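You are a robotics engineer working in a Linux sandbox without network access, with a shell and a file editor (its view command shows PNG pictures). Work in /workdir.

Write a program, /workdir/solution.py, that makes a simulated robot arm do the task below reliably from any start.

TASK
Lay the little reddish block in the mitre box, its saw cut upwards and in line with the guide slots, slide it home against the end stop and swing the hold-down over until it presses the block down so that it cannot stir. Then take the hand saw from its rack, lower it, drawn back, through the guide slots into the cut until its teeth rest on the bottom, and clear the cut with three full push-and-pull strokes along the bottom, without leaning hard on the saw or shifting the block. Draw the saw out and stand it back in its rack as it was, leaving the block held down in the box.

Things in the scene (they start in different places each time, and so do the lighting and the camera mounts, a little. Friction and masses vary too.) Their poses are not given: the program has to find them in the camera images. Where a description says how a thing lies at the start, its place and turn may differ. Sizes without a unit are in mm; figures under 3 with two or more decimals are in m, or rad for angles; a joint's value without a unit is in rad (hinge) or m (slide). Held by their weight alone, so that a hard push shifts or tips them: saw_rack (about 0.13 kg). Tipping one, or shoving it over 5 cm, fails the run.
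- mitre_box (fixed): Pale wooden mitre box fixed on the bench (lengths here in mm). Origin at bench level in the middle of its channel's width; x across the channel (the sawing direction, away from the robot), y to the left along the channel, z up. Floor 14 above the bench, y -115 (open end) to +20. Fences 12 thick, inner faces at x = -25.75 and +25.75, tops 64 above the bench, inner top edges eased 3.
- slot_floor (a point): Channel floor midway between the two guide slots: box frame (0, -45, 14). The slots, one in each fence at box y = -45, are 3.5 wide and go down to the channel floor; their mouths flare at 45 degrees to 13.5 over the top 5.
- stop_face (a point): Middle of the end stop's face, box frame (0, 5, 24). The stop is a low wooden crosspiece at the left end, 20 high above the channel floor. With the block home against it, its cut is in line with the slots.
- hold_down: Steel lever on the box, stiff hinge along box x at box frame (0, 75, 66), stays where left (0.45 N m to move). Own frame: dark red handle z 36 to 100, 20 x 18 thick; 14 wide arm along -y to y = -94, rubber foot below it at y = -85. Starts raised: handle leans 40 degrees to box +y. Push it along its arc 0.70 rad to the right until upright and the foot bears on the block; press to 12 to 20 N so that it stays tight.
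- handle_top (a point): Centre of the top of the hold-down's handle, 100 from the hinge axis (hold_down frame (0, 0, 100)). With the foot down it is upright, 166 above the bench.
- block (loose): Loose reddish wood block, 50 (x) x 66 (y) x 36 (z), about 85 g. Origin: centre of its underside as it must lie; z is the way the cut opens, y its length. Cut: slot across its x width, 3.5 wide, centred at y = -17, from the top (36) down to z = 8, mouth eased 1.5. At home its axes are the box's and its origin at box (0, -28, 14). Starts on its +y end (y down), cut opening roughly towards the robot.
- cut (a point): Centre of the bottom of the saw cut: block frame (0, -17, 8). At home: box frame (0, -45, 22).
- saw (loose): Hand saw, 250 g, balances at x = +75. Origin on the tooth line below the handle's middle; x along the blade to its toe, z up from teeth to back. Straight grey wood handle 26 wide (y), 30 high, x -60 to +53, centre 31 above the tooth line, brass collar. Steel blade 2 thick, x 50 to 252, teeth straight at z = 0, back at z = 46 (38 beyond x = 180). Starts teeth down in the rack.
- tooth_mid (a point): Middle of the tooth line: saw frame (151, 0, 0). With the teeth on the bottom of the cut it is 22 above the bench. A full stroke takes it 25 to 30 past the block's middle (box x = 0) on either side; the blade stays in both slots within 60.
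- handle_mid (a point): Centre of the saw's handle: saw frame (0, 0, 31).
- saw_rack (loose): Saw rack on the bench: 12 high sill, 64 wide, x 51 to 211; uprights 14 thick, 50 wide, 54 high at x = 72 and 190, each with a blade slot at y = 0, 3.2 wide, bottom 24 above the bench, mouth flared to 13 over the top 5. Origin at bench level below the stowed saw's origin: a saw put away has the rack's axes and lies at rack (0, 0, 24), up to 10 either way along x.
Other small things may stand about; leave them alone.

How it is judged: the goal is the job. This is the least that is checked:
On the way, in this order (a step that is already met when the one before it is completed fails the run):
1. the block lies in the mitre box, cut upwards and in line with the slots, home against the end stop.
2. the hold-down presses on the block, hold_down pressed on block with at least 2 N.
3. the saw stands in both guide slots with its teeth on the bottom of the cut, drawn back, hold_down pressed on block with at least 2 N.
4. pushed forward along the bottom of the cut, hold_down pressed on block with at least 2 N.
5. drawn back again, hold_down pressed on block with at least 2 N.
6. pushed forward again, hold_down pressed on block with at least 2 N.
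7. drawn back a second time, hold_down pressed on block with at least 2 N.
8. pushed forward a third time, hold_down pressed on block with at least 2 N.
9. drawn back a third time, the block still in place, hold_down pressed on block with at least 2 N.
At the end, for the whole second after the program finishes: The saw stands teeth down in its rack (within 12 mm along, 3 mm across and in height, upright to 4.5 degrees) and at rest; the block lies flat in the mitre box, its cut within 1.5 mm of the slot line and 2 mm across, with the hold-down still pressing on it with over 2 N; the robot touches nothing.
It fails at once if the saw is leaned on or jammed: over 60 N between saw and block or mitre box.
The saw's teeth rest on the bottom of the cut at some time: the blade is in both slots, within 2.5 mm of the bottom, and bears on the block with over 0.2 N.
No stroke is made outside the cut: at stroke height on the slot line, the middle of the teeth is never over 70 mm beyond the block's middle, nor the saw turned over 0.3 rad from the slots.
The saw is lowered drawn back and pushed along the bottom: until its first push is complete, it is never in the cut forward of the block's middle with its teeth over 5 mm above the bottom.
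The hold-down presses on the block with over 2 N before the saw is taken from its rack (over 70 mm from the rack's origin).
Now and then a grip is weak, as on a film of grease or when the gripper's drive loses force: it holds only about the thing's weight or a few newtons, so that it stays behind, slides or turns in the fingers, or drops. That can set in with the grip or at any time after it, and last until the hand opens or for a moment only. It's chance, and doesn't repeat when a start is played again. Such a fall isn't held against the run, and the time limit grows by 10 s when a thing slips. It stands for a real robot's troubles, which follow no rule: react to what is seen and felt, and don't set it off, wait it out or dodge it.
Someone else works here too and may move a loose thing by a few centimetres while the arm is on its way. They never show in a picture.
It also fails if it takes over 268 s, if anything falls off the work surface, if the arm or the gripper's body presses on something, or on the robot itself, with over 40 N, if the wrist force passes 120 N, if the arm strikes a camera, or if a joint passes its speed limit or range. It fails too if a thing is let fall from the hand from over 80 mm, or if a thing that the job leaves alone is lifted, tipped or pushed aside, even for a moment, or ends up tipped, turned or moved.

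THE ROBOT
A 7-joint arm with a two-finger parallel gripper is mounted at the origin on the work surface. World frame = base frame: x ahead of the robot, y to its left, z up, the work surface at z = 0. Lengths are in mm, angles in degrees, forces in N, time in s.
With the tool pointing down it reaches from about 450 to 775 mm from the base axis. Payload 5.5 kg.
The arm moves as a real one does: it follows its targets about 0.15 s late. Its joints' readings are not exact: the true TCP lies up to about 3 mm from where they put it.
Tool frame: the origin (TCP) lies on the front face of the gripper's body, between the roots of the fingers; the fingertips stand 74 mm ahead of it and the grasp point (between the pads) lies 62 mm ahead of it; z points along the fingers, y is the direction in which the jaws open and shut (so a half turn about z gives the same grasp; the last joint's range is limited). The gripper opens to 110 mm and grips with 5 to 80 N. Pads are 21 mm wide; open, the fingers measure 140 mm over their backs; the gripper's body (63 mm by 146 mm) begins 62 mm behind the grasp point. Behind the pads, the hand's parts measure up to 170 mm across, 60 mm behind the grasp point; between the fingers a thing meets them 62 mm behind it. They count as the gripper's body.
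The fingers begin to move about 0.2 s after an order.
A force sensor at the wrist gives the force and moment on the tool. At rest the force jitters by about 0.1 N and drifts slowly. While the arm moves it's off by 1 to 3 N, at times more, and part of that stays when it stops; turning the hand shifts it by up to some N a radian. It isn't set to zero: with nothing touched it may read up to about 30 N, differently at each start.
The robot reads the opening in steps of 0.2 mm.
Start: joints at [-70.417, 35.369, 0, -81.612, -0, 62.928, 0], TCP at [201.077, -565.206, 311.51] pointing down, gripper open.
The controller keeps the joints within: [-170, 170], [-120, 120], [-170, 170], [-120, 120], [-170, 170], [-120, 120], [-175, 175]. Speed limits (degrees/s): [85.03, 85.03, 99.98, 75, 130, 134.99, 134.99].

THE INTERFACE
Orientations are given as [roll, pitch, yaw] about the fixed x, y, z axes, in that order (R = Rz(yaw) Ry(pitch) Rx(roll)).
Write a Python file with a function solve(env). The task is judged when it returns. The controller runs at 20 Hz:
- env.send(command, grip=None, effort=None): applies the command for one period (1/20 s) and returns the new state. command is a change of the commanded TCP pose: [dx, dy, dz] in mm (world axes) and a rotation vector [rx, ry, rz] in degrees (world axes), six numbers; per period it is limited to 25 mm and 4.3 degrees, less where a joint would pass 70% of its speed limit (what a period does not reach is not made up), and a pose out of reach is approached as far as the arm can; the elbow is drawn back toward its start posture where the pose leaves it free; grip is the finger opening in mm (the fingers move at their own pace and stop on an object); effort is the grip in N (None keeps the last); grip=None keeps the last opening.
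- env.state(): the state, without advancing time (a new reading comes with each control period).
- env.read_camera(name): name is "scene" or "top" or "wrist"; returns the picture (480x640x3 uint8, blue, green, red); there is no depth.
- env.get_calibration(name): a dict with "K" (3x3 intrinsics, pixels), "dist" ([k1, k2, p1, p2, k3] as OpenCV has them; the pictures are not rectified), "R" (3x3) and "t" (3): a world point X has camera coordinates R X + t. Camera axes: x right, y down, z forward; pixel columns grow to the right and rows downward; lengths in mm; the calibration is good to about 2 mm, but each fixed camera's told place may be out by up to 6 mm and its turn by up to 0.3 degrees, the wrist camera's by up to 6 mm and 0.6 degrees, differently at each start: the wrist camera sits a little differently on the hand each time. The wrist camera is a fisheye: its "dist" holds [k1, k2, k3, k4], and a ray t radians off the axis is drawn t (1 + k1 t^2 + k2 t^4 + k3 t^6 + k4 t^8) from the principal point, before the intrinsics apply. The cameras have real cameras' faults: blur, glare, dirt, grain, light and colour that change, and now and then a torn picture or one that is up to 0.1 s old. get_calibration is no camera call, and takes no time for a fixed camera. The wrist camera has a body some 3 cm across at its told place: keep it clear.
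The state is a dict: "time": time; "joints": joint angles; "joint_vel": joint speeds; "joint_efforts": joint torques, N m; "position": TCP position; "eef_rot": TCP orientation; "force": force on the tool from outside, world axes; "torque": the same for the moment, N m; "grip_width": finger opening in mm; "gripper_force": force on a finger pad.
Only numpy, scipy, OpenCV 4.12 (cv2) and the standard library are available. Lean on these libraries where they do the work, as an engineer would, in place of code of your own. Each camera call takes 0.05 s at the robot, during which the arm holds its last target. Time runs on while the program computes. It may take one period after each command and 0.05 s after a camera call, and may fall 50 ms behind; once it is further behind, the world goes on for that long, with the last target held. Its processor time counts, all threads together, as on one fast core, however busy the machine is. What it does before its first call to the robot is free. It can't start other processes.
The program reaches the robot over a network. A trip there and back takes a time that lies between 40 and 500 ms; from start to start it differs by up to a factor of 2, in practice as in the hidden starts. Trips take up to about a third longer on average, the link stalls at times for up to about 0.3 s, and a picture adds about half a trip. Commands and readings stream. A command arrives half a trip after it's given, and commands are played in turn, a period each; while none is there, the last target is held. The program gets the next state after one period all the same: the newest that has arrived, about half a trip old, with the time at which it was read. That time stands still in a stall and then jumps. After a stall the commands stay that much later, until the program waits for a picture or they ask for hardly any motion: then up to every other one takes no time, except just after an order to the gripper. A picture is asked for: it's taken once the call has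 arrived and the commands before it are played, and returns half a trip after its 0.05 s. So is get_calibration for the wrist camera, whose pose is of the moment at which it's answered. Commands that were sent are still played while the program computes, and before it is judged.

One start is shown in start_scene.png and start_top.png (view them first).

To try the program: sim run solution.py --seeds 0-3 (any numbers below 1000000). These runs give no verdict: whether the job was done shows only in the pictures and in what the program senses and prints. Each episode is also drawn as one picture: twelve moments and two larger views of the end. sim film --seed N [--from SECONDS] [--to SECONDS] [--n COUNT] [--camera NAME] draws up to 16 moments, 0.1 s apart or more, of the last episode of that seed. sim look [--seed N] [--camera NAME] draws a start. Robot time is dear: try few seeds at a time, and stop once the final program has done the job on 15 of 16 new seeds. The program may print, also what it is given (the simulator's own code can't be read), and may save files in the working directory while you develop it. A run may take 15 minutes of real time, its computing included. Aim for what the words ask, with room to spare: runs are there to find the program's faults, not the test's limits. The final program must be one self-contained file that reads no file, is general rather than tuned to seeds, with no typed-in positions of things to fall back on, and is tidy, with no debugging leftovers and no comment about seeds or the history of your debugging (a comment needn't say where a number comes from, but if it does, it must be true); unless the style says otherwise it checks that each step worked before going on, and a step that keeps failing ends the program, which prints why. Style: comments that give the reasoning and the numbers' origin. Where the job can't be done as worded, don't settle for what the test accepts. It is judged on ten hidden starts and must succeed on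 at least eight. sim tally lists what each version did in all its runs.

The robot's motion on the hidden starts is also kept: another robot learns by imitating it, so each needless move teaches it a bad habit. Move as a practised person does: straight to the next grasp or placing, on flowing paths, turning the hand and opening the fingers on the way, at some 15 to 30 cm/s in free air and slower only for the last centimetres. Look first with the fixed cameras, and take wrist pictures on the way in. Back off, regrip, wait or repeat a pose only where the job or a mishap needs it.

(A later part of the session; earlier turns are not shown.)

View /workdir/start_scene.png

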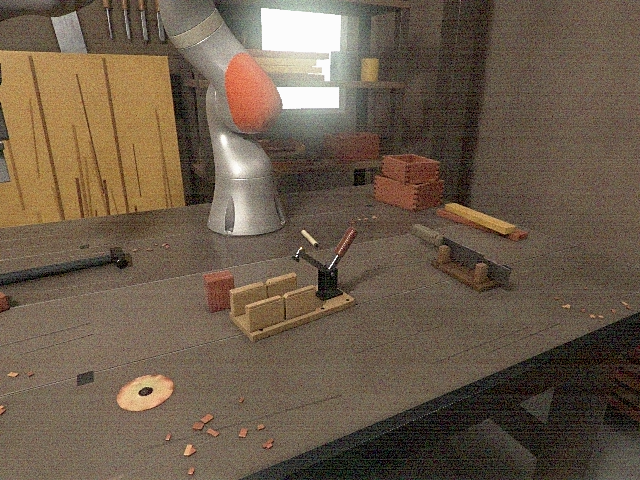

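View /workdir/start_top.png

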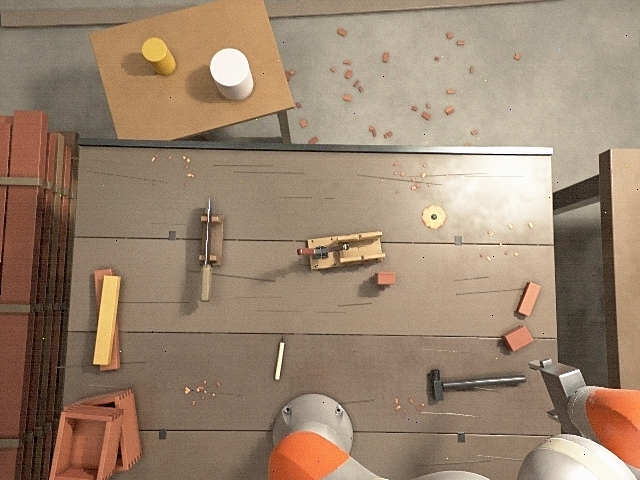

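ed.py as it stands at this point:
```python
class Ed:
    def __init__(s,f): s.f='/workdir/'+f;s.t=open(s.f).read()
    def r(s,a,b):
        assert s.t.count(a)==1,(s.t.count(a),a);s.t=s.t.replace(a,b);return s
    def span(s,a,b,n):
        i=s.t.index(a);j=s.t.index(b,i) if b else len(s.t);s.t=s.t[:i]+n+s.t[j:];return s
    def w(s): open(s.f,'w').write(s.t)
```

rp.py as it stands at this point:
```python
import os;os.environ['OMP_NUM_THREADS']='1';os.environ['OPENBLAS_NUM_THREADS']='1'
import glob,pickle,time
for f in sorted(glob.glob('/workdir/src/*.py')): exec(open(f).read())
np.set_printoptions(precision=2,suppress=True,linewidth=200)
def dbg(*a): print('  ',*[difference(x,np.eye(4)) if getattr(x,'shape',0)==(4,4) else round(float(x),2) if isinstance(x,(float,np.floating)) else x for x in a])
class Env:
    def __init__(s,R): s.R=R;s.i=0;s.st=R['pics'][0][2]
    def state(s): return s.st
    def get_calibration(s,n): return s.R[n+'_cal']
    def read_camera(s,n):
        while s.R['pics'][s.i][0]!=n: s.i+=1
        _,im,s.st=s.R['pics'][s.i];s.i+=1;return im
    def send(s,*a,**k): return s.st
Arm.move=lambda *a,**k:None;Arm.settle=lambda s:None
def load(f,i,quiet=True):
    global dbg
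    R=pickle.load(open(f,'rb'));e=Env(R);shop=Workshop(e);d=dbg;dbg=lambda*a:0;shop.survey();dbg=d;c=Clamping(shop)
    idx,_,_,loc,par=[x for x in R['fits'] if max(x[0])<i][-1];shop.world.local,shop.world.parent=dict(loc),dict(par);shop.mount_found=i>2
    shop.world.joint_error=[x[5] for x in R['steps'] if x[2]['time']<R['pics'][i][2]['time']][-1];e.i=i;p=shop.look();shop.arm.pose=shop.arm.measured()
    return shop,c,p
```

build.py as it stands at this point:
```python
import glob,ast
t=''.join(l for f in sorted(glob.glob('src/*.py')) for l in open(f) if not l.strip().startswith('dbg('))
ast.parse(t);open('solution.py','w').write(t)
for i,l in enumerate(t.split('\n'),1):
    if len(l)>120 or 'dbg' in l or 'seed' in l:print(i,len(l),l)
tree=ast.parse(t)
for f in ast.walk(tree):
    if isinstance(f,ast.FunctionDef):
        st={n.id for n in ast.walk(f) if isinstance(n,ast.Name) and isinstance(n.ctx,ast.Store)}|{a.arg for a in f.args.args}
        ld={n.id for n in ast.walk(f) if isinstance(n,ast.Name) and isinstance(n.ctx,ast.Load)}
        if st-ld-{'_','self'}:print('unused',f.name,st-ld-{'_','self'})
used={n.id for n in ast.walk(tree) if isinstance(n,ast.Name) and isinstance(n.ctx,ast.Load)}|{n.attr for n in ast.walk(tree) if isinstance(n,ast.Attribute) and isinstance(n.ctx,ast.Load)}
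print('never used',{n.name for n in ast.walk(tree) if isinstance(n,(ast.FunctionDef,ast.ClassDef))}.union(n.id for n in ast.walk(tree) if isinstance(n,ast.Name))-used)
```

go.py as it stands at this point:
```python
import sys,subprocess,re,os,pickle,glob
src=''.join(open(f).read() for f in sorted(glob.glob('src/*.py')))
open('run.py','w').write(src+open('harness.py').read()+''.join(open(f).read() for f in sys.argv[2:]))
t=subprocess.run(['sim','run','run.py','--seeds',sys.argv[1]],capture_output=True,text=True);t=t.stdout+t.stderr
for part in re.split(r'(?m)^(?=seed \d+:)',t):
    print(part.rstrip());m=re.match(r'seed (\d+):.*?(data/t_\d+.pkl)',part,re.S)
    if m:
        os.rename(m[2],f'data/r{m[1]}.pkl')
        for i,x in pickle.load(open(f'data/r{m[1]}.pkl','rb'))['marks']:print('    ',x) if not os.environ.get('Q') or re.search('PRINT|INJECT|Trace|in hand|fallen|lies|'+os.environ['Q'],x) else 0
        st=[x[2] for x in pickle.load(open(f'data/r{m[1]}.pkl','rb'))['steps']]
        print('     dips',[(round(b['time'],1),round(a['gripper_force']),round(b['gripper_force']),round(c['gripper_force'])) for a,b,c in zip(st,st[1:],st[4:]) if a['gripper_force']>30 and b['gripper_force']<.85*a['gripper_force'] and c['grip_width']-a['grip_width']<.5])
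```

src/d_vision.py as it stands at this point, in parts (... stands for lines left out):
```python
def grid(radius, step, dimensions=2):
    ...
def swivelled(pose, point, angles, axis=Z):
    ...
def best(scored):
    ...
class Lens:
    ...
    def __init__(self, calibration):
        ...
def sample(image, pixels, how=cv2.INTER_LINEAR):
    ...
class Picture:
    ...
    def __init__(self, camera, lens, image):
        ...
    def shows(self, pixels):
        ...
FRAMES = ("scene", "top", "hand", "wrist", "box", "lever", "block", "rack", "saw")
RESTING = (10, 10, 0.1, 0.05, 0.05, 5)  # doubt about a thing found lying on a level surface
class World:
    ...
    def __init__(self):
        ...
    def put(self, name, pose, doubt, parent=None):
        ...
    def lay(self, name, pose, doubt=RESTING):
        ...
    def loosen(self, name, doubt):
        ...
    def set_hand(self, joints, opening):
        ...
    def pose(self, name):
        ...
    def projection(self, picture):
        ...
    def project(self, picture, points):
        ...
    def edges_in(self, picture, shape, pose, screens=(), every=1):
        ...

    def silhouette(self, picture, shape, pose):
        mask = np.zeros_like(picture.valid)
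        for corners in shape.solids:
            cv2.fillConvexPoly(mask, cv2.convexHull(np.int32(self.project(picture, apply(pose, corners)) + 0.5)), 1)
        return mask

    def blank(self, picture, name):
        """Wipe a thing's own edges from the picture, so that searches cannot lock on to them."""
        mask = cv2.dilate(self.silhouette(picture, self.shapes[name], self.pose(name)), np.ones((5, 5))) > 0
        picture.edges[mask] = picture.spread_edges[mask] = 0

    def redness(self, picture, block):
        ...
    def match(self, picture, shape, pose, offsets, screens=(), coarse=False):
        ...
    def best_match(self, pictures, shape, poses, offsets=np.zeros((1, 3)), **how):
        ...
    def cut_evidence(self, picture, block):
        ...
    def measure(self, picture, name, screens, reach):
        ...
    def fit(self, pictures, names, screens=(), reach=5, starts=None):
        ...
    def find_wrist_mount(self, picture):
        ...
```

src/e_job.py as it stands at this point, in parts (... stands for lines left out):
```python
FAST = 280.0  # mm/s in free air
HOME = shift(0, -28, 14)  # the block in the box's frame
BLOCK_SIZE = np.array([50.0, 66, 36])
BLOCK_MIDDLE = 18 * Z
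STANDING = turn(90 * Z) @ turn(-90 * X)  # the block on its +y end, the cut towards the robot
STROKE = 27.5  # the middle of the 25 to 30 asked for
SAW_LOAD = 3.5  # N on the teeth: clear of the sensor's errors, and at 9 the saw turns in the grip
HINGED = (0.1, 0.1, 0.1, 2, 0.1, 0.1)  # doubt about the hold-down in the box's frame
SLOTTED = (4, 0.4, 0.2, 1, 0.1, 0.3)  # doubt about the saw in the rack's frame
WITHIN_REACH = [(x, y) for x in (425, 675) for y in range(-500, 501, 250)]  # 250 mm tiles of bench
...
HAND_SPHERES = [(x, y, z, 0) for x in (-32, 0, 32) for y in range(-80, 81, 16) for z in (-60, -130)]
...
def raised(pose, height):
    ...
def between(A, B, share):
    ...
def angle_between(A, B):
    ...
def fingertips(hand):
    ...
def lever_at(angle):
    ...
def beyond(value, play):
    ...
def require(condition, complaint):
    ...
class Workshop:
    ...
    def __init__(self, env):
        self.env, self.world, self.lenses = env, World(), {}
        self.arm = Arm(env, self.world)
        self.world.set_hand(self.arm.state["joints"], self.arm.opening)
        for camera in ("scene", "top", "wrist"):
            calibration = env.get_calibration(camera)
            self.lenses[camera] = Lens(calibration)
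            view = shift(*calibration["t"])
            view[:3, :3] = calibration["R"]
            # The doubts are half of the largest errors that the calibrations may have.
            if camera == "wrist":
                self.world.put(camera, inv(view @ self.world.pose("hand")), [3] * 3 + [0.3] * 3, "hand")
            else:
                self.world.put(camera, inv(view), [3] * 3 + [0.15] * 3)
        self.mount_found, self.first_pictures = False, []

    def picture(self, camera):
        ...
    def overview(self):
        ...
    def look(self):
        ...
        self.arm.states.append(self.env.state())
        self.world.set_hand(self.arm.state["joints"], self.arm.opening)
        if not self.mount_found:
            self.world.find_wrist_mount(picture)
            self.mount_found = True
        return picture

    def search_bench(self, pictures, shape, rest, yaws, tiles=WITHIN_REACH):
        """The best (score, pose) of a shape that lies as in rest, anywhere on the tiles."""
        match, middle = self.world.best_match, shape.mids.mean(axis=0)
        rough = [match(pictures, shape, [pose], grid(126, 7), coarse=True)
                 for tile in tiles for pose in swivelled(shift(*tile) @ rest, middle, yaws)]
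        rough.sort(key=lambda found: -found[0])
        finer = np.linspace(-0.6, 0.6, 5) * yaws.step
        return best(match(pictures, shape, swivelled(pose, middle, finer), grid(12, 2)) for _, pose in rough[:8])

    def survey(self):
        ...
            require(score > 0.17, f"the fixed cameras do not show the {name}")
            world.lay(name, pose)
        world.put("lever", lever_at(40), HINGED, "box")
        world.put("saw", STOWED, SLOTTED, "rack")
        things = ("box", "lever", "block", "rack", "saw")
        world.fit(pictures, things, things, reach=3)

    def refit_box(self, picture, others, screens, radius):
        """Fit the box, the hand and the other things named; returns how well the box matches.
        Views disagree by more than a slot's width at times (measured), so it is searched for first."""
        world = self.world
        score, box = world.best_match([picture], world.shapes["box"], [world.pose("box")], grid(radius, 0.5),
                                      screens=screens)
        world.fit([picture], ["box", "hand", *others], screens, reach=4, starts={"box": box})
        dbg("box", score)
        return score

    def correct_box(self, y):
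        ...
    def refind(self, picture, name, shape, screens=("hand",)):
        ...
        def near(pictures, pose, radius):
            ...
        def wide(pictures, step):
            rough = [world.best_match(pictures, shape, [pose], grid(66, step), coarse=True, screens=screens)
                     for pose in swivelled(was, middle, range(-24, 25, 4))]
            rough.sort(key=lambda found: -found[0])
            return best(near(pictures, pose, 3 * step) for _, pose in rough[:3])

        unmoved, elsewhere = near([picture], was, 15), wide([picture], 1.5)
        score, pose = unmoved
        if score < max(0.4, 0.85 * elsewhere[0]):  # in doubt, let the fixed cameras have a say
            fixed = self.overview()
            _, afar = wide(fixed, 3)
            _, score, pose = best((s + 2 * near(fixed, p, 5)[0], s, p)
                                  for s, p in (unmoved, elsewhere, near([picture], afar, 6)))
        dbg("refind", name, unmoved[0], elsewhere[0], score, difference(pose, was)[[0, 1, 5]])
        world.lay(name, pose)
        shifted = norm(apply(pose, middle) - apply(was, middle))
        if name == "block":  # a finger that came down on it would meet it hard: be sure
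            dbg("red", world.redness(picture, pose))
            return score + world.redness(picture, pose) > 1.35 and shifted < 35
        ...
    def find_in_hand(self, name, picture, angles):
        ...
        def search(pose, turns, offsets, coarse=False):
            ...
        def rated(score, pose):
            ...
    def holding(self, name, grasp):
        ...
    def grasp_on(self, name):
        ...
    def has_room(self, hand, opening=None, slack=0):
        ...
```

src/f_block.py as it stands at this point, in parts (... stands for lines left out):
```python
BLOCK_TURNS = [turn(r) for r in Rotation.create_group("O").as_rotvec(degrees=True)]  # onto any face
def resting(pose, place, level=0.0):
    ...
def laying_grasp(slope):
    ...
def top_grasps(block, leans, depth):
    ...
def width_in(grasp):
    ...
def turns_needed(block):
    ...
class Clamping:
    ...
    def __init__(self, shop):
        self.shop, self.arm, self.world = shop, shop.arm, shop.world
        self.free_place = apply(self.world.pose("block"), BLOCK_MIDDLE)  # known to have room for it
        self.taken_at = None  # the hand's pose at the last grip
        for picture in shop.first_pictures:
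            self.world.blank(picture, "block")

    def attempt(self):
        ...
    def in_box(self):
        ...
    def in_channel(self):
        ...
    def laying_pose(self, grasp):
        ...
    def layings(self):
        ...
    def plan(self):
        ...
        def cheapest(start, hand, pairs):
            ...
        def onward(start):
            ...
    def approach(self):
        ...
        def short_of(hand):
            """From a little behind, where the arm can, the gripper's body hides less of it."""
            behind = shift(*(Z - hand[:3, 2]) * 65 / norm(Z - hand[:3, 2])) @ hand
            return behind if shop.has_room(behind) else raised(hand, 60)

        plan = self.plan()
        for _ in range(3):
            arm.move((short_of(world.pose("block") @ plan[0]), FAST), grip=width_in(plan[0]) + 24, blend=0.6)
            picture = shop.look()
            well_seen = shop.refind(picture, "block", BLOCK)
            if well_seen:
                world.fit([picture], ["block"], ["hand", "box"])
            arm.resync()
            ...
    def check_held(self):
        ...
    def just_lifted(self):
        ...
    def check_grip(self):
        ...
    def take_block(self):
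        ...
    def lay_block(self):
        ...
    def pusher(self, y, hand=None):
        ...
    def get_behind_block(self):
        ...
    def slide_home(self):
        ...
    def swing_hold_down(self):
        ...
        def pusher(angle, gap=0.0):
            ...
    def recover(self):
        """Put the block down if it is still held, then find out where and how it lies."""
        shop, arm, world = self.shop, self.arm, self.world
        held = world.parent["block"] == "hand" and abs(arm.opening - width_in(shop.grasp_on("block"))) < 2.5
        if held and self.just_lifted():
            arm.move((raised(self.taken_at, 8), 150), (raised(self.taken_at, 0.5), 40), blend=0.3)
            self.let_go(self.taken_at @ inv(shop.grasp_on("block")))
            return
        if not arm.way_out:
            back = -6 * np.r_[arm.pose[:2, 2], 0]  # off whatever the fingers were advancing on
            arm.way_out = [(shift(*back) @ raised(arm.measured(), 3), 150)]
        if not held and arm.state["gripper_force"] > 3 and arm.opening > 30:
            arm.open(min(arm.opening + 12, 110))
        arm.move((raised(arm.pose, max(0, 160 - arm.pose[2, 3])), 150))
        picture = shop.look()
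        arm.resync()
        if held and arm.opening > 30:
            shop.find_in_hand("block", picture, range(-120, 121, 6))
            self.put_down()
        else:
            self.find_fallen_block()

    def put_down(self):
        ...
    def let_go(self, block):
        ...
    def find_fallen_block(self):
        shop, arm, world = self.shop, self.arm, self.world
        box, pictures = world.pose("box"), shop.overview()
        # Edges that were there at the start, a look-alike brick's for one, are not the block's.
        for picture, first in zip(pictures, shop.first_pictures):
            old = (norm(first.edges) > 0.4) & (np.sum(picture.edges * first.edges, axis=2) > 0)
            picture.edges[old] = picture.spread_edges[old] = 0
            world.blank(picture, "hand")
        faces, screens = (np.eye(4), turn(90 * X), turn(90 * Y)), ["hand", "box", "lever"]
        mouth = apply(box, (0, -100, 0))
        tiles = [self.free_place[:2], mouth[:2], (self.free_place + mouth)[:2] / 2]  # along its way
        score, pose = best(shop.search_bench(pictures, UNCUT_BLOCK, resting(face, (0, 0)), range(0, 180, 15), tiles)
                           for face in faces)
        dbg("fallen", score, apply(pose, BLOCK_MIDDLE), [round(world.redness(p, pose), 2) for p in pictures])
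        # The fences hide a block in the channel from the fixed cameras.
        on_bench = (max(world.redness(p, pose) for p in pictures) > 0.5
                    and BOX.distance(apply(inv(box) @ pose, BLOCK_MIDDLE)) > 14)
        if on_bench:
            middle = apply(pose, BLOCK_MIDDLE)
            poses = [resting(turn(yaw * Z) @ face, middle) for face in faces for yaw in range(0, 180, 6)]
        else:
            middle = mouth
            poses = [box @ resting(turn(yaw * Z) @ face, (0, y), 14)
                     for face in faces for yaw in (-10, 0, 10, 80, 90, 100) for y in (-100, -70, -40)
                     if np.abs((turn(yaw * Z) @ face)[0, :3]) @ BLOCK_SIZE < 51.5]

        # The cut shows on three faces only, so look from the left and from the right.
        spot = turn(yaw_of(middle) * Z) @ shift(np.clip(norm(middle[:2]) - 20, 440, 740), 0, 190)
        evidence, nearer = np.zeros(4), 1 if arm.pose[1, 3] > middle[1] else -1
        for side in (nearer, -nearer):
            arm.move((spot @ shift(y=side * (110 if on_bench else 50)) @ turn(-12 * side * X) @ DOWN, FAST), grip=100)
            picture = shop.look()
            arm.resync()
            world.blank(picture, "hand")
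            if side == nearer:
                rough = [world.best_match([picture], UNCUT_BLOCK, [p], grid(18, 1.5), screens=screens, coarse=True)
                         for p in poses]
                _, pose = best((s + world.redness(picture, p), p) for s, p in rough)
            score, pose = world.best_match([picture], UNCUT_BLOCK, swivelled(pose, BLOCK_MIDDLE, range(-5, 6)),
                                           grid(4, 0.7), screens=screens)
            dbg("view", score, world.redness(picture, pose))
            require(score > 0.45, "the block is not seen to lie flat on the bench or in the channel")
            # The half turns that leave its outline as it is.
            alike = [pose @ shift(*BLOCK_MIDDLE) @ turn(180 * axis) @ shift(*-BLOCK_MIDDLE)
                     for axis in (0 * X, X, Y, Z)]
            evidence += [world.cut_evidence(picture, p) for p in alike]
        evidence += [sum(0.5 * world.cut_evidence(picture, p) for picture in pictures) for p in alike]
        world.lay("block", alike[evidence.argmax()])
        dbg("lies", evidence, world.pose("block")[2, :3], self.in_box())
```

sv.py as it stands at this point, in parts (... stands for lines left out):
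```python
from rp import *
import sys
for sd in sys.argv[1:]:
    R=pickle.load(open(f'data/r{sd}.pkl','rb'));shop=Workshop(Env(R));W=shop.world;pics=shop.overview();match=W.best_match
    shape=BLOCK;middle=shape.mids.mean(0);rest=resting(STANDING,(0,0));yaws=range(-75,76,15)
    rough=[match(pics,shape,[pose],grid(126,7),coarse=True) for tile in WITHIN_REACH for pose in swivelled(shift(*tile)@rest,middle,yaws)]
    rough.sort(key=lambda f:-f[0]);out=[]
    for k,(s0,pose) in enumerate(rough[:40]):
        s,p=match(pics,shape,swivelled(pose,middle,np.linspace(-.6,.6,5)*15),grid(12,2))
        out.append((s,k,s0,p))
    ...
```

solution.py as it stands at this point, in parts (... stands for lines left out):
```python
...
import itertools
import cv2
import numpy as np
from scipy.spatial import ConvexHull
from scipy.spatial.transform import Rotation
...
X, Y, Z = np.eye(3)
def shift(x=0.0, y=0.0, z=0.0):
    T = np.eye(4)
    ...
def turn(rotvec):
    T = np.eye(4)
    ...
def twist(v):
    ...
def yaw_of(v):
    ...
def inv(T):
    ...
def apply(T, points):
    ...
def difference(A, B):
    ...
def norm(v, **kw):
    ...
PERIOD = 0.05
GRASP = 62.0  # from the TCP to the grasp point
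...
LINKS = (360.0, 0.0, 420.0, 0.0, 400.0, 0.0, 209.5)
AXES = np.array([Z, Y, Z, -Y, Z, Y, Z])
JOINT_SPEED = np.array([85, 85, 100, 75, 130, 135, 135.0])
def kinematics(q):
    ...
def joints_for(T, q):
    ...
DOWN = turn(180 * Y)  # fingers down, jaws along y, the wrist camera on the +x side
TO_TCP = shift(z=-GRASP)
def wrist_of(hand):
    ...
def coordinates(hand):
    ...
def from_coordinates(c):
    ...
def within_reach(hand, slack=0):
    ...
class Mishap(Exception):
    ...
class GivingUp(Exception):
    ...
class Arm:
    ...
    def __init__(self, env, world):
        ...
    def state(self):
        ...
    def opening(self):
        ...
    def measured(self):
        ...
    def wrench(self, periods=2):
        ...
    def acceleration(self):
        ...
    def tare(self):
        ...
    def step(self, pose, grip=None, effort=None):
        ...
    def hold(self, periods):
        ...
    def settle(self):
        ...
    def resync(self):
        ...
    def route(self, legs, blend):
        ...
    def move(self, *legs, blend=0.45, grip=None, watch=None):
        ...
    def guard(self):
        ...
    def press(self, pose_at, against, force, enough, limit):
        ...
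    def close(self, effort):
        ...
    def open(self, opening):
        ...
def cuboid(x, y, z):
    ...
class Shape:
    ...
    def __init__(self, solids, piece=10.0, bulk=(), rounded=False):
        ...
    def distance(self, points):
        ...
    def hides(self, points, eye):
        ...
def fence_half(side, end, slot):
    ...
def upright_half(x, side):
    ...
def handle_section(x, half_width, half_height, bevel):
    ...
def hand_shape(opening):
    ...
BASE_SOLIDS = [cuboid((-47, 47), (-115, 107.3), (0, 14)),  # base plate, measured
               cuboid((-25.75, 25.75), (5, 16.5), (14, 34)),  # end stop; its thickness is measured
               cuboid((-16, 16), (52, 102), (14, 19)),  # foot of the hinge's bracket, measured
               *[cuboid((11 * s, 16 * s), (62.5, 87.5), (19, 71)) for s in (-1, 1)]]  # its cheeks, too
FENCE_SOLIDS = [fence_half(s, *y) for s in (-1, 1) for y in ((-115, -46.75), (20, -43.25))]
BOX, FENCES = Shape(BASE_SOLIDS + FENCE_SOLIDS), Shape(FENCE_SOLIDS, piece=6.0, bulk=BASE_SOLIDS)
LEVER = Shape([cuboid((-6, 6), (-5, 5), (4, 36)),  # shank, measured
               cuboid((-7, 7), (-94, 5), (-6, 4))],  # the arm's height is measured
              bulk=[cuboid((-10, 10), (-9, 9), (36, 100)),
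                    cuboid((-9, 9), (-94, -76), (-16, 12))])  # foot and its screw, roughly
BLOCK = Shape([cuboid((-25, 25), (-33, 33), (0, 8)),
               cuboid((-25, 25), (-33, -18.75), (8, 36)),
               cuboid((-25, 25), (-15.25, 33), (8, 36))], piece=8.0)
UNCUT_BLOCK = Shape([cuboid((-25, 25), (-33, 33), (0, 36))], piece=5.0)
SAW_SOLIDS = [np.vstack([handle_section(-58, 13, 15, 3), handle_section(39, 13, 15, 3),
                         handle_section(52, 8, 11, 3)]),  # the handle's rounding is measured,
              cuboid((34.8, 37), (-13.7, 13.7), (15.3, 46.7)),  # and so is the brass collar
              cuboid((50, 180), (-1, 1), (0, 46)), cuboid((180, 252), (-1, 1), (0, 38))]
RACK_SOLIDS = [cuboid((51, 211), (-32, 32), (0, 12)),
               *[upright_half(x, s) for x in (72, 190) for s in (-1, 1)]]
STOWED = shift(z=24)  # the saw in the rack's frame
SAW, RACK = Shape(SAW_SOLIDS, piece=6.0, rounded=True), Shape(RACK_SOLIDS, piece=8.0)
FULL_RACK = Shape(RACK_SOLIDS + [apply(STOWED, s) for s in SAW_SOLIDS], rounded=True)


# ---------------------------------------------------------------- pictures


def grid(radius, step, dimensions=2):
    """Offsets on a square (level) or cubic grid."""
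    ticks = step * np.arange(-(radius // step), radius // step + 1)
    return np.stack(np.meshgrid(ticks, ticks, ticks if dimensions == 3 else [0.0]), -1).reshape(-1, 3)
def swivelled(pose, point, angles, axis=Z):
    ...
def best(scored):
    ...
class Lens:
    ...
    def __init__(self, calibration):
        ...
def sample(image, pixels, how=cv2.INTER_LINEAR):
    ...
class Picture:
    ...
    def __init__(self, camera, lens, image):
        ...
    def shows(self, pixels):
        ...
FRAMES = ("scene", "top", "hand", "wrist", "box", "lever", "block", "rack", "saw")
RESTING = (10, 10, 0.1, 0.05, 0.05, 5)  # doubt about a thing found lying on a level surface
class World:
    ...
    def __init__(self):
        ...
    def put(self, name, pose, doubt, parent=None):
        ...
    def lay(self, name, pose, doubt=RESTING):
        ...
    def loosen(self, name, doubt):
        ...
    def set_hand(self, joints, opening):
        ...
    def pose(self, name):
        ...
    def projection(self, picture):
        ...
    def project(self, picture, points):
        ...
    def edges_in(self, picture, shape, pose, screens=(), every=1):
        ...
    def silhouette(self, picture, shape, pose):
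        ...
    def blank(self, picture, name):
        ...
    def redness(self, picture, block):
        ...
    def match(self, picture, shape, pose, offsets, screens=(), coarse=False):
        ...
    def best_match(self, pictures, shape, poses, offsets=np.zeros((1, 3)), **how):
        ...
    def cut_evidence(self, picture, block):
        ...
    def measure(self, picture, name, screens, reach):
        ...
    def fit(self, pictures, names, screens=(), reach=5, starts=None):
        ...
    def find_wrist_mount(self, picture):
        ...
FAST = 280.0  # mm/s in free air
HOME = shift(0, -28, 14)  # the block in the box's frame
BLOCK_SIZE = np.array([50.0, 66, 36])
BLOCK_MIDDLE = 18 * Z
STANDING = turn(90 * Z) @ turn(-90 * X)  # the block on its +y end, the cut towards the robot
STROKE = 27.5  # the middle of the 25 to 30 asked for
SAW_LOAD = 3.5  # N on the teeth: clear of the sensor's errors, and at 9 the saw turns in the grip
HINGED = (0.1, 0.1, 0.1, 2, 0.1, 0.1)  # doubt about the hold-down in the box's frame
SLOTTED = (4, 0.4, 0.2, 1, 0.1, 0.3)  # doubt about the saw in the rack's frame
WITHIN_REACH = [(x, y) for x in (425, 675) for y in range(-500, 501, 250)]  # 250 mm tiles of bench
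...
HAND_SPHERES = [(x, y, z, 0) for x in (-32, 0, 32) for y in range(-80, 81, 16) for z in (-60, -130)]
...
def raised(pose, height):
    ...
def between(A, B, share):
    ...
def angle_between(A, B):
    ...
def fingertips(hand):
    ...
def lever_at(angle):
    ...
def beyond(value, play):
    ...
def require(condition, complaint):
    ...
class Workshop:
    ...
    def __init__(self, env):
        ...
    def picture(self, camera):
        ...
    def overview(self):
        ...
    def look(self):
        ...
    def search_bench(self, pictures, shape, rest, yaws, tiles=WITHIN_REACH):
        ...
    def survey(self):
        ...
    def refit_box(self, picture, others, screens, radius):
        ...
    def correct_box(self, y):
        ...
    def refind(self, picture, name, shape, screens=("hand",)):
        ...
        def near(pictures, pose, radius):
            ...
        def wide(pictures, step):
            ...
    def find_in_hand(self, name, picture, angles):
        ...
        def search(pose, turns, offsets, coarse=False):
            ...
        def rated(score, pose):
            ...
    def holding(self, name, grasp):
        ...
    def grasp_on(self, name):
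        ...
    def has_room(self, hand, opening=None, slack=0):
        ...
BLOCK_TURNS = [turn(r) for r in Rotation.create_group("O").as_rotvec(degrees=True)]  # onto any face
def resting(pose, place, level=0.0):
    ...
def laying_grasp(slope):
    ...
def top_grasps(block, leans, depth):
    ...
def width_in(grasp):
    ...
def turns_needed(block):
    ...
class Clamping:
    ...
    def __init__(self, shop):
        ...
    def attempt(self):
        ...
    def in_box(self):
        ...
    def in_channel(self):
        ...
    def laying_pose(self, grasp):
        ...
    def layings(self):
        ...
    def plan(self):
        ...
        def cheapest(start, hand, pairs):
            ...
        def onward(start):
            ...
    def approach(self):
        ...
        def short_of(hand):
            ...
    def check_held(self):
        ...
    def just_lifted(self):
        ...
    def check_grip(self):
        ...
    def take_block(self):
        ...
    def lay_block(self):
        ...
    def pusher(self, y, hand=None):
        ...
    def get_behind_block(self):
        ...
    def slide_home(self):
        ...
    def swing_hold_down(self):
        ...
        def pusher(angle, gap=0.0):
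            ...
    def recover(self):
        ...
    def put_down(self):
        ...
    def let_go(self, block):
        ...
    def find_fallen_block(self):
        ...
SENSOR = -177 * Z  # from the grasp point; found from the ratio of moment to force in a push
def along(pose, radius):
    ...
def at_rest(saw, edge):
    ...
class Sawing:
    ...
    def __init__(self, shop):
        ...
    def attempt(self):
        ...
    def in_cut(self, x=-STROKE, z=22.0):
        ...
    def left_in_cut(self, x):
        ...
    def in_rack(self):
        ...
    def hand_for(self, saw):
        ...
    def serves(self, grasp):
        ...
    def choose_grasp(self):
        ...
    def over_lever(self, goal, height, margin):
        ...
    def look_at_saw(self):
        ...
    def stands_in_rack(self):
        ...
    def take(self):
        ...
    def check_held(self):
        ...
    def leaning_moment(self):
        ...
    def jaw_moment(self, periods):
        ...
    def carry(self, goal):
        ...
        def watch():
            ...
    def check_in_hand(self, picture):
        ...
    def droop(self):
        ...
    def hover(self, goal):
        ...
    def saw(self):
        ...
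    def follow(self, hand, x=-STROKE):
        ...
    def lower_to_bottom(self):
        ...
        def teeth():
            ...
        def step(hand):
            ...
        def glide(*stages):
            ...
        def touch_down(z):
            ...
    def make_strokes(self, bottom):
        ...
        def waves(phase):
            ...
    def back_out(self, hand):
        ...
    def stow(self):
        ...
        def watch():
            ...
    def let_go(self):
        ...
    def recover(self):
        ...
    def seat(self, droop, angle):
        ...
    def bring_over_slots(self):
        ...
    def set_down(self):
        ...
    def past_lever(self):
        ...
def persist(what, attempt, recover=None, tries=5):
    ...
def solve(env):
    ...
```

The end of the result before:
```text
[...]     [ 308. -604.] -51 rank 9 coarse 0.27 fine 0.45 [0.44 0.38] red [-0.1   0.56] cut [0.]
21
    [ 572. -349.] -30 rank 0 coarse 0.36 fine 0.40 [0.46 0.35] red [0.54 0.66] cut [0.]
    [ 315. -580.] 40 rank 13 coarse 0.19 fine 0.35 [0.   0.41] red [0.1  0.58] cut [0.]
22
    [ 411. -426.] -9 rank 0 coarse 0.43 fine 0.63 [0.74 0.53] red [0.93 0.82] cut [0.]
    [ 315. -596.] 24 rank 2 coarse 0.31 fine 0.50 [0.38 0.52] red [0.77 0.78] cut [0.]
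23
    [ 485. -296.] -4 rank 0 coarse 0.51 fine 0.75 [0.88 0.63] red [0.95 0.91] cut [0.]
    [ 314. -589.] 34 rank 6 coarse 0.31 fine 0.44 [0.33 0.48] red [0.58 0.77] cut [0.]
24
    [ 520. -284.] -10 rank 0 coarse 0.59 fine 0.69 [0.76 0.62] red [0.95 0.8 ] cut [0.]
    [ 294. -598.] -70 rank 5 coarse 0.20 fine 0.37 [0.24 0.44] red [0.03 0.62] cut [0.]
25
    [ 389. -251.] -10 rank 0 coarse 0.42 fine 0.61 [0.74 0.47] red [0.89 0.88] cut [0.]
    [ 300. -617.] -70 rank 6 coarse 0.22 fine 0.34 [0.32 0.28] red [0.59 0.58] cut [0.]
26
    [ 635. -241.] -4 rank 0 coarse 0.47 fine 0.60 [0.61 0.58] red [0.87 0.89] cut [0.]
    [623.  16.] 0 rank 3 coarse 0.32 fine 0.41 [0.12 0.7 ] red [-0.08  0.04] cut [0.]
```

```bash
cd /workdir && python3 - <<'E'
from ed import Ed
Ed('src/d_vision.py').span('    def blank(','        picture.edges[mask]','''    def blank(self, picture, name, pose=None):
        """Wipe a thing's own edges from the picture, so that searches cannot lock on to them."""
        outline = self.silhouette(picture, self.shapes[name], self.pose(name) if pose is None else pose)
        mask = cv2.dilate(outline, np.ones((5, 5))) > 0
''').w()
Ed('src/e_job.py').span('    def search_bench(','    def refit_box','''    def search_bench(self, pictures, shape, rest, yaws, tiles=WITHIN_REACH, count=10):
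        """The likeliest (score, pose) pairs for a shape that lies as in rest, anywhere on the tiles."""
        match, middle = self.world.best_match, shape.mids.mean(axis=0)
        rough = [match(pictures, shape, [pose], grid(126, 7), coarse=True)
                 for tile in tiles for pose in swivelled(shift(*tile) @ rest, middle, yaws)]
        rough.sort(key=lambda found: -found[0])
        finer = np.linspace(-0.6, 0.6, 5) * yaws.step
        return [match(pictures, shape, swivelled(pose, middle, finer), grid(12, 2)) for _, pose in rough[:count]]

    def survey(self):
        world, pictures = self.world, self.overview()
        for name, shape in (("box", BOX), ("rack", FULL_RACK)):
            score, pose = best(self.search_bench(pictures, shape, np.eye(4), range(-16, 17, 4)))
            dbg(name, score, pose[:2, 3], yaw_of(pose[:3, 0]))
            require(score > 0.17, f"the fixed cameras do not show the {name}")
            world.lay(name, pose)
        world.put("lever", lever_at(40), HINGED, "box")
        world.put("saw", STOWED, SLOTTED, "rack")
        # From afar any brick has much the block's outline, so its colour and its cut count too.
        found = self.search_bench(pictures, BLOCK, resting(STANDING, (0, 0)), range(-75, 76, 15), count=30)
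        self.sightings = [(score + max(world.redness(p, pose) for p in pictures)
                           + 0.3 * sum(max(world.cut_evidence(p, pose), 0) for p in pictures), pose)
                          for score, pose in found]
        dbg("block", best(self.sightings)[0], best(self.sightings)[1][:2, 3])
        world.lay("block", best(self.sightings)[1])
        self.first_pictures, things = pictures, ("box", "lever", "rack", "saw")
        world.fit(pictures, things, things, reach=3)

''').r('''        self.mount_found, self.first_pictures = False, []
''','''        self.mount_found = False
        self.first_pictures, self.sightings = [], []  # and the (rating, pose) of what looks like the block in them
''').r('return score + world.redness(picture, pose) > 1.35 and','return score + max(score, world.redness(picture, pose)) > 1.35 and').w()
Ed('src/f_block.py').r('''        for picture in shop.first_pictures:
            self.world.blank(picture, "block")
''','''        self.confirmed = False  # whether the wrist camera has yet shown the block
''').r('''            if well_seen:
''','''            if well_seen:
                self.confirmed = True
''').r('''        held = world.parent["block"] == "hand" and''','''        if not self.confirmed:  # it may have been a look-alike: mark it down and take the best sighting
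            here = best(shop.sightings)[1][:3, 3]
            shop.sightings = [(rating - 0.3 * (norm(p[:3, 3] - here) < 60), p) for rating, p in shop.sightings]
            world.lay("block", best(shop.sightings)[1])
            arm.way_out = [(raised(arm.pose, 60), FAST)]
            return
        held = world.parent["block"] == "hand" and''').r('''            old = (norm(first''','''            world.blank(first, "block", best(shop.sightings)[1])
            old = (norm(first''').r('''        score, pose = best(shop.search_bench(pictures, UNCUT_BLOCK, resting(face, (0, 0)), range(0, 180, 15), tiles)
                           for face in faces)
''','''        found = [sighting for face in faces for sighting in
                 shop.search_bench(pictures, UNCUT_BLOCK, resting(face, (0, 0)), range(0, 180, 15), tiles)]
        _, pose = best(found)
''').r('dbg("fallen", score,','dbg("fallen", _,').w()
E
cat > sv.py <<'E'
import rp
from rp import *
import sys
rp.dbg=lambda*a:0
for sd in sys.argv[1:]:
    R=pickle.load(open(f'data/r{sd}.pkl','rb'));shop=Workshop(Env(R));o=[];sb=shop.search_bench
    shop.search_bench=lambda*a,**k:(o.append(sb(*a,**k)),o[-1])[1]
    t=time.time();shop.survey();t=time.time()-t;print(sd,'%.2fs'%t,end='')
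    for L in (o[0],o[1],shop.sightings):
        s,p=best(L);r=[x for x in L if norm(x[1][:2,3]-p[:2,3])>45];s2,p2=best(r) if r else (0,p*0)
        print(' | %.2f'%s,p[:2,3].round(),'vs %.2f'%s2,p2[:2,3].round(),end='')
    print()
E
python3 sv.py 103 $(seq 0 26)
```

```text
103 0.87s | 0.44 [613.   7.] vs 0.21 [636.  82.] | 0.37 [523. 228.] vs 0.26 [528. 179.] | 1.36 [ 413. -314.] vs 0.96 [631. 144.]
0 0.82s | 0.49 [648. -67.] vs 0.26 [ 639. -136.] | 0.30 [462. 327.] vs 0.19 [288. 654.] | 1.35 [ 441. -298.] vs 1.06 [ 321. -599.]
1 0.85s | 0.41 [628. -49.] vs 0.18 [ 645. -126.] | 0.29 [406. 206.] vs 0.21 [288. 556.] | 1.35 [ 422. -294.] vs 0.95 [ 309. -578.]
2 0.79s | 0.57 [ 669. -121.] vs 0.00 [ 0. -0.] | 0.39 [432. 399.] vs 0.00 [0. 0.] | 1.53 [ 490. -200.] vs 1.14 [ 307. -615.]
3 0.80s | 0.66 [710. -16.] vs 0.15 [ 562. -267.] | 0.40 [428. 175.] vs 0.21 [313. 555.] | 1.62 [ 599. -355.] vs 1.19 [ 318. -599.]
4 0.77s | 0.64 [636.  -2.] vs 0.19 [633. 118.] | 0.44 [475. 312.] vs 0.23 [288. 651.] | 1.54 [ 581. -255.] vs 1.08 [ 305. -599.]
5 0.78s | 0.49 [674. -66.] vs 0.19 [ 669. -138.] | 0.30 [501. 153.] vs 0.19 [292. 559.] | 1.59 [ 424. -197.] vs 0.76 [ 303. -618.]
6 0.75s | 0.59 [598. -68.] vs 0.23 [ 596. -140.] | 0.41 [520. 244.] vs 0.20 [295. 619.] | 1.54 [ 349. -363.] vs 1.00 [ 314. -592.]
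7 0.74s | 0.59 [524.  44.] vs 0.30 [515. 119.] | 0.46 [465. 242.] vs 0.25 [287. 573.] | 1.47 [ 381. -290.] vs 1.19 [ 313. -593.]
8 0.72s | 0.56 [508. -30.] vs 0.18 [ 514. -118.] | 0.44 [469. 300.] vs 0.21 [299. 650.] | 1.45 [ 373. -366.] vs 1.20 [ 308. -608.]
9 0.78s | 0.41 [551.  84.] vs 0.00 [0. 0.] | 0.32 [447. 335.] vs 0.20 [305. 579.] | 1.33 [ 509. -162.] vs 0.53 [562. -30.]
10 0.79s | 0.65 [653. -75.] vs 0.28 [ 647. -143.] | 0.53 [503. 222.] vs 0.23 [287. 580.] | 1.54 [ 580. -329.] vs 0.83 [ 305. -606.]
11 0.76s | 0.56 [574.  16.] vs 0.19 [567.  72.] | 0.39 [445. 251.] vs 0.18 [290. 652.] | 1.43 [ 432. -315.] vs 0.60 [633. -10.]
12 0.78s | 0.53 [513. 152.] vs 0.21 [540. 225.] | 0.27 [367. 367.] vs 0.20 [309. 560.] | 1.58 [ 564. -212.] vs 1.00 [ 327. -596.]
13 0.77s | 0.48 [583.  45.] vs 0.23 [593. 116.] | 0.30 [474. 326.] vs 0.21 [299. 567.] | 1.52 [ 524. -195.] vs 1.03 [ 335. -590.]
14 0.74s | 0.49 [ 681. -130.] vs 0.00 [ 0. -0.] | 0.39 [397. 370.] vs 0.00 [0. 0.] | 1.48 [ 597. -281.] vs 0.78 [ 296. -613.]
15 0.74s | 0.55 [576.  -5.] vs 0.00 [ 0. -0.] | 0.42 [500. 203.] vs 0.22 [295. 565.] | 1.59 [ 592. -284.] vs 0.94 [ 314. -586.]
16 0.75s | 0.39 [618.  30.] vs 0.16 [ 299. -456.] | 0.24 [404. 221.] vs 0.19 [315. 565.] | 1.23 [ 420. -285.] vs 0.99 [ 375. -308.]
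17 0.78s | 0.57 [566. -71.] vs 0.00 [ 0. -0.] | 0.48 [420. 402.] vs 0.00 [0. 0.] | 1.49 [ 435. -262.] vs 1.17 [ 311. -588.]
18 0.74s | 0.49 [674. -47.] vs 0.16 [ 665. -118.] | 0.40 [427. 256.] vs 0.19 [301. 575.] | 1.49 [ 559. -219.] vs 1.14 [ 309. -612.]
19 0.71s | 0.60 [604. -44.] vs 0.26 [ 596. -114.] | 0.48 [469. 200.] vs 0.23 [295. 577.] | 1.47 [ 384. -241.] vs 0.99 [ 312. -603.]
20 0.77s | 0.66 [537. -42.] vs 0.00 [ 0. -0.] | 0.48 [422. 354.] vs 0.00 [0. 0.] | 1.64 [ 501. -329.] vs 1.01 [ 308. -604.]
21 0.77s | 0.55 [577.   2.] vs 0.00 [0. 0.] | 0.40 [515. 298.] vs 0.21 [293. 586.] | 1.07 [ 572. -349.] vs 0.91 [ 314. -583.]
22 0.68s | 0.60 [665. -60.] vs 0.24 [ 668. -133.] | 0.51 [494. 288.] vs 0.31 [294. 625.] | 1.57 [ 411. -426.] vs 1.31 [ 314. -596.]
23 0.69s | 0.70 [578.  40.] vs 0.00 [0. 0.] | 0.48 [403. 305.] vs 0.22 [311. 571.] | 1.70 [ 485. -296.] vs 1.21 [ 314. -589.]
24 0.73s | 0.55 [519. -21.] vs 0.20 [541. 137.] | 0.41 [379. 329.] vs 0.19 [312. 569.] | 1.64 [ 520. -284.] vs 1.04 [ 303. -599.]
25 0.78s | 0.43 [612. -30.] vs 0.16 [596.  28.] | 0.31 [382. 311.] vs 0.20 [302. 559.] | 1.49 [ 389. -251.] vs 1.02 [ 321. -598.]
26 0.79s | 0.56 [625. -58.] vs 0.24 [ 621. -143.] | 0.49 [435. 310.] vs 0.25 [424. 259.] | 1.49 [ 635. -241.] vs 0.90 [ 294. -602.]
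```

```bash
cd /workdir && cat > sv2.py <<'E'
import rp
from rp import *
import sys
rp.dbg=lambda*a:0
UP=Shape(RACK_SOLIDS[1:],piece=5.,bulk=[RACK_SOLIDS[0]]+[apply(STOWED,s) for s in SAW_SOLIDS])
for sd in sys.argv[1:]:
    R=pickle.load(open(f'data/r{sd}.pkl','rb'));shop=Workshop(Env(R));W=shop.world;pics=shop.overview();print(sd,end='')
    for sh in (BOX,FULL_RACK):
        L=shop.search_bench(pics,sh,np.eye(4),range(-16,17,4),count=25);mid=sh.mids.mean(0)
        s,p=best(L);r=[x for x in L if norm(x[1][:2,3]-p[:2,3])>100];k=min(i for i,x in enumerate(L) if norm(x[1][:2,3]-p[:2,3])<40)
        print(' || rank',k,end='')
        for s,p in [(s,p)]+([best(r)] if r and sh is FULL_RACK else []):
            t=time.time();s2,p2=W.best_match(pics,sh,swivelled(p,mid,range(-3,4)),grid(30,2));t=time.time()-t
            print(' | %.2f>%.2f d%2.0f'%(s,s2,norm(apply(p2,mid)-apply(p,mid))),p2[:2,3].round(),end='')
            if sh is FULL_RACK: print(' up %.2f'%W.best_match(pics,UP,[p2],grid(8,1))[0],end='')
    print(' %.2f'%t)
E
python3 sv2.py 103 $(seq 0 26)
```

```text
103 || rank 0 | 0.44>0.49 d20 [615. -13.] || rank 0 | 0.37>0.37 d 0 [523. 228.] up 0.33 | 0.19>0.20 d16 [271. 630.] up -0.09 0.02
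0 || rank 0 | 0.49>0.49 d 0 [648. -67.] || rank 0 | 0.30>0.32 d16 [446. 327.] up 0.21 | 0.19>0.22 d18 [272. 662.] up 0.08 0.02
1 || rank 0 | 0.41>0.41 d 0 [628. -49.] || rank 0 | 0.29>0.29 d 0 [406. 206.] up 0.29 | 0.22>0.22 d 2 [301. 569.] up -0.02 0.03
2 || rank 0 | 0.57>0.57 d 0 [ 669. -121.] || rank 0 | 0.39>0.40 d 2 [434. 401.] up 0.31 | 0.21>0.21 d 0 [303. 561.] up -0.01 0.03
3 || rank 0 | 0.66>0.66 d 0 [710. -16.] || rank 0 | 0.40>0.40 d 0 [428. 175.] up 0.33 | 0.21>0.21 d 0 [313. 555.] up -0.01 0.02
4 || rank 0 | 0.64>0.64 d 0 [636.  -2.] || rank 0 | 0.44>0.43 d 0 [475. 312.] up 0.25 | 0.23>0.27 d27 [275. 663.] up 0.10 0.03
5 || rank 0 | 0.49>0.49 d 0 [674. -66.] || rank 0 | 0.30>0.30 d 0 [501. 153.] up 0.33 | 0.19>0.20 d20 [272. 558.] up -0.06 0.03
6 || rank 0 | 0.59>0.59 d 0 [598. -68.] || rank 0 | 0.41>0.41 d 0 [520. 244.] up 0.33 | 0.20>0.22 d12 [283. 617.] up 0.06 0.02
7 || rank 0 | 0.59>0.59 d 0 [524.  44.] || rank 0 | 0.46>0.46 d 0 [465. 242.] up 0.36 | 0.25>0.26 d30 [257. 571.] up -0.09 0.02
8 || rank 0 | 0.56>0.56 d 2 [508. -32.] || rank 0 | 0.44>0.44 d 0 [469. 300.] up 0.32 | 0.21>0.22 d19 [280. 653.] up 0.03 0.03
9 || rank 0 | 0.41>0.41 d 0 [551.  84.] || rank 0 | 0.32>0.32 d 0 [447. 335.] up 0.30 | 0.20>0.20 d30 [275. 581.] up -0.03 0.03
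10 || rank 0 | 0.65>0.65 d 0 [653. -75.] || rank 0 | 0.53>0.53 d 0 [503. 222.] up 0.36 | 0.23>0.25 d20 [267. 581.] up -0.06 0.03
11 || rank 0 | 0.56>0.56 d 0 [574.  16.] || rank 0 | 0.39>0.39 d 0 [445. 251.] up 0.39 | 0.18>0.18 d20 [271. 655.] up 0.08 0.03
12 || rank 0 | 0.53>0.53 d 0 [513. 152.] || rank 0 | 0.27>0.27 d 0 [367. 369.] up 0.16 | 0.20>0.20 d 0 [309. 560.] up -0.03 0.03
13 || rank 0 | 0.48>0.49 d 0 [583.  45.] || rank 0 | 0.30>0.30 d 0 [474. 324.] up 0.27 | 0.21>0.22 d30 [269. 575.] up -0.04 0.02
14 || rank 0 | 0.49>0.49 d 0 [ 681. -130.] || rank 0 | 0.39>0.39 d 0 [397. 370.] up 0.37 | 0.19>0.20 d 8 [821. 582.] up 0.05 0.02
15 || rank 0 | 0.55>0.55 d 0 [576.  -5.] || rank 0 | 0.42>0.42 d 0 [500. 203.] up 0.40 | 0.22>0.24 d20 [275. 663.] up 0.01 0.02
16 || rank 0 | 0.39>0.38 d 0 [618.  30.] || rank 0 | 0.24>0.24 d 0 [405. 220.] up 0.21 | 0.19>0.19 d30 [285. 563.] up -0.03 0.02
17 || rank 0 | 0.57>0.57 d 0 [566. -71.] || rank 0 | 0.48>0.49 d 0 [420. 400.] up 0.46 | 0.16>0.16 d 0 [540. 385.] up 0.22 0.02
18 || rank 0 | 0.49>0.49 d 0 [674. -47.] || rank 0 | 0.40>0.40 d 0 [427. 256.] up 0.36 | 0.21>0.22 d31 [259. 580.] up -0.10 0.02
19 || rank 0 | 0.60>0.60 d 0 [604. -44.] || rank 0 | 0.48>0.48 d 0 [469. 200.] up 0.37 | 0.23>0.24 d22 [273. 580.] up -0.04 0.02
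20 || rank 0 | 0.66>0.66 d 0 [537. -42.] || rank 0 | 0.48>0.48 d 0 [422. 354.] up 0.38 | 0.21>0.22 d24 [273. 647.] up 0.01 0.03
21 || rank 0 | 0.55>0.55 d 0 [577.   2.] || rank 0 | 0.40>0.40 d14 [501. 298.] up 0.30 | 0.21>0.23 d30 [263. 586.] up -0.09 0.02
22 || rank 0 | 0.60>0.60 d 0 [665. -60.] || rank 0 | 0.51>0.51 d 0 [494. 288.] up 0.36 | 0.31>0.34 d18 [277. 624.] up 0.04 0.02
23 || rank 0 | 0.70>0.70 d 0 [578.  40.] || rank 0 | 0.48>0.48 d 0 [403. 305.] up 0.34 | 0.23>0.23 d22 [271. 557.] up -0.11 0.03
24 || rank 0 | 0.55>0.55 d 2 [519. -19.] || rank 0 | 0.41>0.40 d 0 [379. 329.] up 0.18 | 0.19>0.20 d 3 [303. 561.] up 0.01 0.02
25 || rank 0 | 0.43>0.43 d 0 [612. -30.] || rank 0 | 0.31>0.30 d 0 [382. 311.] up 0.25 | 0.20>0.22 d22 [280. 568.] up -0.03 0.03
26 || rank 0 | 0.56>0.56 d 0 [625. -58.] || rank 0 | 0.49>0.49 d 0 [435. 310.] up 0.31 | 0.21>0.22 d30 [265. 655.] up 0.01 0.03
```

```bash
cd /workdir && python3 - <<'E'
from ed import Ed
Ed('src/c_shapes.py').span('FULL_RACK = ',None,'''FULL_RACK = Shape(RACK_SOLIDS + [apply(STOWED, s) for s in SAW_SOLIDS], rounded=True)
UPRIGHTS = Shape(RACK_SOLIDS[1:], piece=5.0, bulk=RACK_SOLIDS[:1] + [apply(STOWED, s) for s in SAW_SOLIDS])

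''').w()
Ed('src/e_job.py').span('    def survey(','        self.first_pictures, things','''    def survey(self):
        world, pictures = self.world, self.overview()

        def adopt(name, shape, rated, least):
            """Long edges let a search settle on a pose shifted along them, so look about once more."""
            rating, pose = best(rated)
            require(rating > least, f"the fixed cameras do not show the {name}")
            turned = swivelled(pose, shape.mids.mean(axis=0), range(-3, 4))
            world.lay(name, world.best_match(pictures, shape, turned, grid(24, 2))[1])
            dbg(name, rating, world.pose(name)[:2, 3])

        adopt("box", BOX, self.search_bench(pictures, BOX, np.eye(4), range(-16, 17, 4)), 0.2)
        # From afar a pile of planks has the long edges of rack and saw, but not the uprights,
        found = self.search_bench(pictures, FULL_RACK, np.eye(4), range(-16, 17, 4), count=20)
        adopt("rack", FULL_RACK, [(score + world.best_match(pictures, UPRIGHTS, [pose], grid(6, 1))[0], pose)
                                  for score, pose in found], 0.25)
        # and many a thing has the block's outline, but not its colour. Glare may bleach one view.
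        found = self.search_bench(pictures, BLOCK, resting(STANDING, (0, 0)), range(-75, 76, 15), count=30)
        self.sightings = [(score + max(world.redness(p, pose) for p in pictures), pose) for score, pose in found]
        adopt("block", BLOCK, self.sightings, 0.6)
        world.put("lever", lever_at(40), HINGED, "box")
        world.put("saw", STOWED, SLOTTED, "rack")
''').r('''        adopt("block", BLOCK, self.sightings, 0.6)
''','''        world.lay("block", best(self.sightings)[1])
        dbg("block", best(self.sightings)[0], best(self.sightings)[1][:2, 3])
''').w()
E
python3 build.py; cat > fault.py <<'E'

_sv=Workshop.survey
def _sv2(s):
    _sv(s);dbg('INJECT wrong sighting')
    s.sightings=[(r+.6*(p[1,3]<-550),p) for r,p in s.sightings];s.world.lay('block',best(s.sightings)[1])
Workshop.survey=_sv2
E
python3 sv.py 103 0 12 16 21 22; python3 go.py 103 fault.py; sed -n '/^UPRIGHTS/,+5p' solution.py
```

```text
never used {'_', '__init__'}
103 1.08s | 0.44 [613.   7.] vs 0.21 [636.  82.] | 0.37 [523. 228.] vs 0.26 [528. 179.] | 1.22 [ 413. -314.] vs 0.96 [631. 144.]
0 0.92s | 0.49 [648. -67.] vs 0.26 [ 639. -136.] | 0.30 [462. 327.] vs 0.19 [288. 654.] | 1.35 [ 441. -298.] vs 1.06 [ 321. -599.]
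12 0.83s | 0.53 [513. 152.] vs 0.21 [540. 225.] | 0.27 [367. 367.] vs 0.20 [309. 560.] | 1.58 [ 564. -212.] vs 1.00 [ 327. -596.]
16 0.80s | 0.39 [618.  30.] vs 0.16 [ 299. -456.] | 0.24 [404. 221.] vs 0.19 [315. 565.] | 1.23 [ 420. -285.] vs 0.99 [ 375. -308.]
21 0.86s | 0.55 [577.   2.] vs 0.00 [0. 0.] | 0.40 [515. 298.] vs 0.21 [293. 586.] | 1.07 [ 572. -349.] vs 0.91 [ 314. -583.]
22 0.84s | 0.60 [665. -60.] vs 0.24 [ 668. -133.] | 0.51 [494. 288.] vs 0.31 [294. 625.] | 1.57 [ 411. -426.] vs 1.31 [ 314. -596.]

seed 103: ran (66.32 s, 2.18 s of it while the program computed)
  peaks (forces smoothed over 0.04 s; joint_speed as a share of its limit): {'wrist_N': 22.03, 'joint_speed': 0.57}; upsets: ['block was moved 18 mm at 14.1 s']
  printed:
    data/t_516148.pkl
seed 103 drawn, picture: /workdir/pics/film_83_103.png
1 run
     1.7 box 0.44 [614.73 -13.08]
     2.0 rack 0.7 [523.08 226.98]
     2.2 block 1.22 [ 412.92 -313.55]
     2.2 INJECT wrong sighting
     6.6 refind block 0.33 0.39 0.33 [14.52 12.13 -2.  ]
     6.6 red -0.16
     9.4 refind block 0.39 0.5 0.19 [-14.5  -38.33  15.  ]
     9.4 red 0.32
     12.6 refind block 0.29 0.65 0.29 [15.59 14.17 -3.  ]
     12.6 red -0.05
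     12.6 PRINT clamping the block: the wrist camera does not show the block
     16.5 refind block 0.87 0.88 0.87 [ -7.37 -13.78  -2.  ]
     16.5 red 0.94
     17.5 grasp [ 398.74 -311.53   58.     -0.     -0.    -65.69] False
     21.4 grasp [ 399.04 -308.54   58.    -34.83    3.47  -95.69] True
     26.1 held 0.95
     26.2 box 0.6
     26.2 inhand [ 0.04  0.14  0.72 -0.19 -0.    0.02]
     28.6 laid 0.0 0.66 0.93
     32.1 home 2.61 -61.38
     35.6 box 0.74
     35.6 lever -0.65 [ 0.   -0.23  0.   -0.   -0.   -0.  ] 0.7
     39.4 pressed 2.88 [ 2.08 15.13 -0.56]
     42.2 refind rack 0.69 0.7 0.69 [  0.75 -15.     0.  ]
     42.2 saw seen rack 0.69 [ 2.9  -0.06 24.   -1.19  0.01  0.13]
     44.1 gripped [543.95 214.65  54.97  -0.     0.02   2.95] [-0.3  -0.59  1.59 -0.08  0.04 -0.01]
     46.5 carried 0.14 0.1 0.12 0.16
     47.8 held saw 0.84 0.74
     47.8 box 0.76
     50.9 bottom 0.2 21.03 21.69 0.0 1.22 -45.3
     53.0 stroke [1.5 2.6 4.3 4.6 4.4 4.6 5.3 5.6 3.9 3.5] [21.48  0.27  0.38] -5.72
     55.0 stroke [2.9 3.  2.8 3.1 3.  2.1 1.6 3.  3.4 3.3] [21.27  0.26  0.34] -5.72
     56.9 stroke [3.9 3.9 3.4 4.3 4.6 3.5 4.5 4.7 3.5 3.3] [21.39  0.28  0.36] -5.72
     59.5 carried 0.0 -0.05 -0.01 0.02
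     60.7 held saw 0.8 0.81
     60.8 refind rack 0.76 0.76 0.76 [0. 0. 0.]
     60.8 over rack [ 0.66 -0.07  0.11  0.02 -0.03 -0.02]
     64.8 refind rack 0.75 0.75 0.75 [0.   0.75 0.  ]
     64.8 saw seen rack 0.79 [ 3.12  0.03 23.97 -0.24  0.    0.11]
     64.8 PRINT Done: the block is held down, the cut has had three strokes and the saw is in its rack.
     dips []
UPRIGHTS = Shape(RACK_SOLIDS[1:], piece=5.0, bulk=RACK_SOLIDS[:1] + [apply(STOWED, s) for s in SAW_SOLIDS])


# ---------------------------------------------------------------- pictures
```

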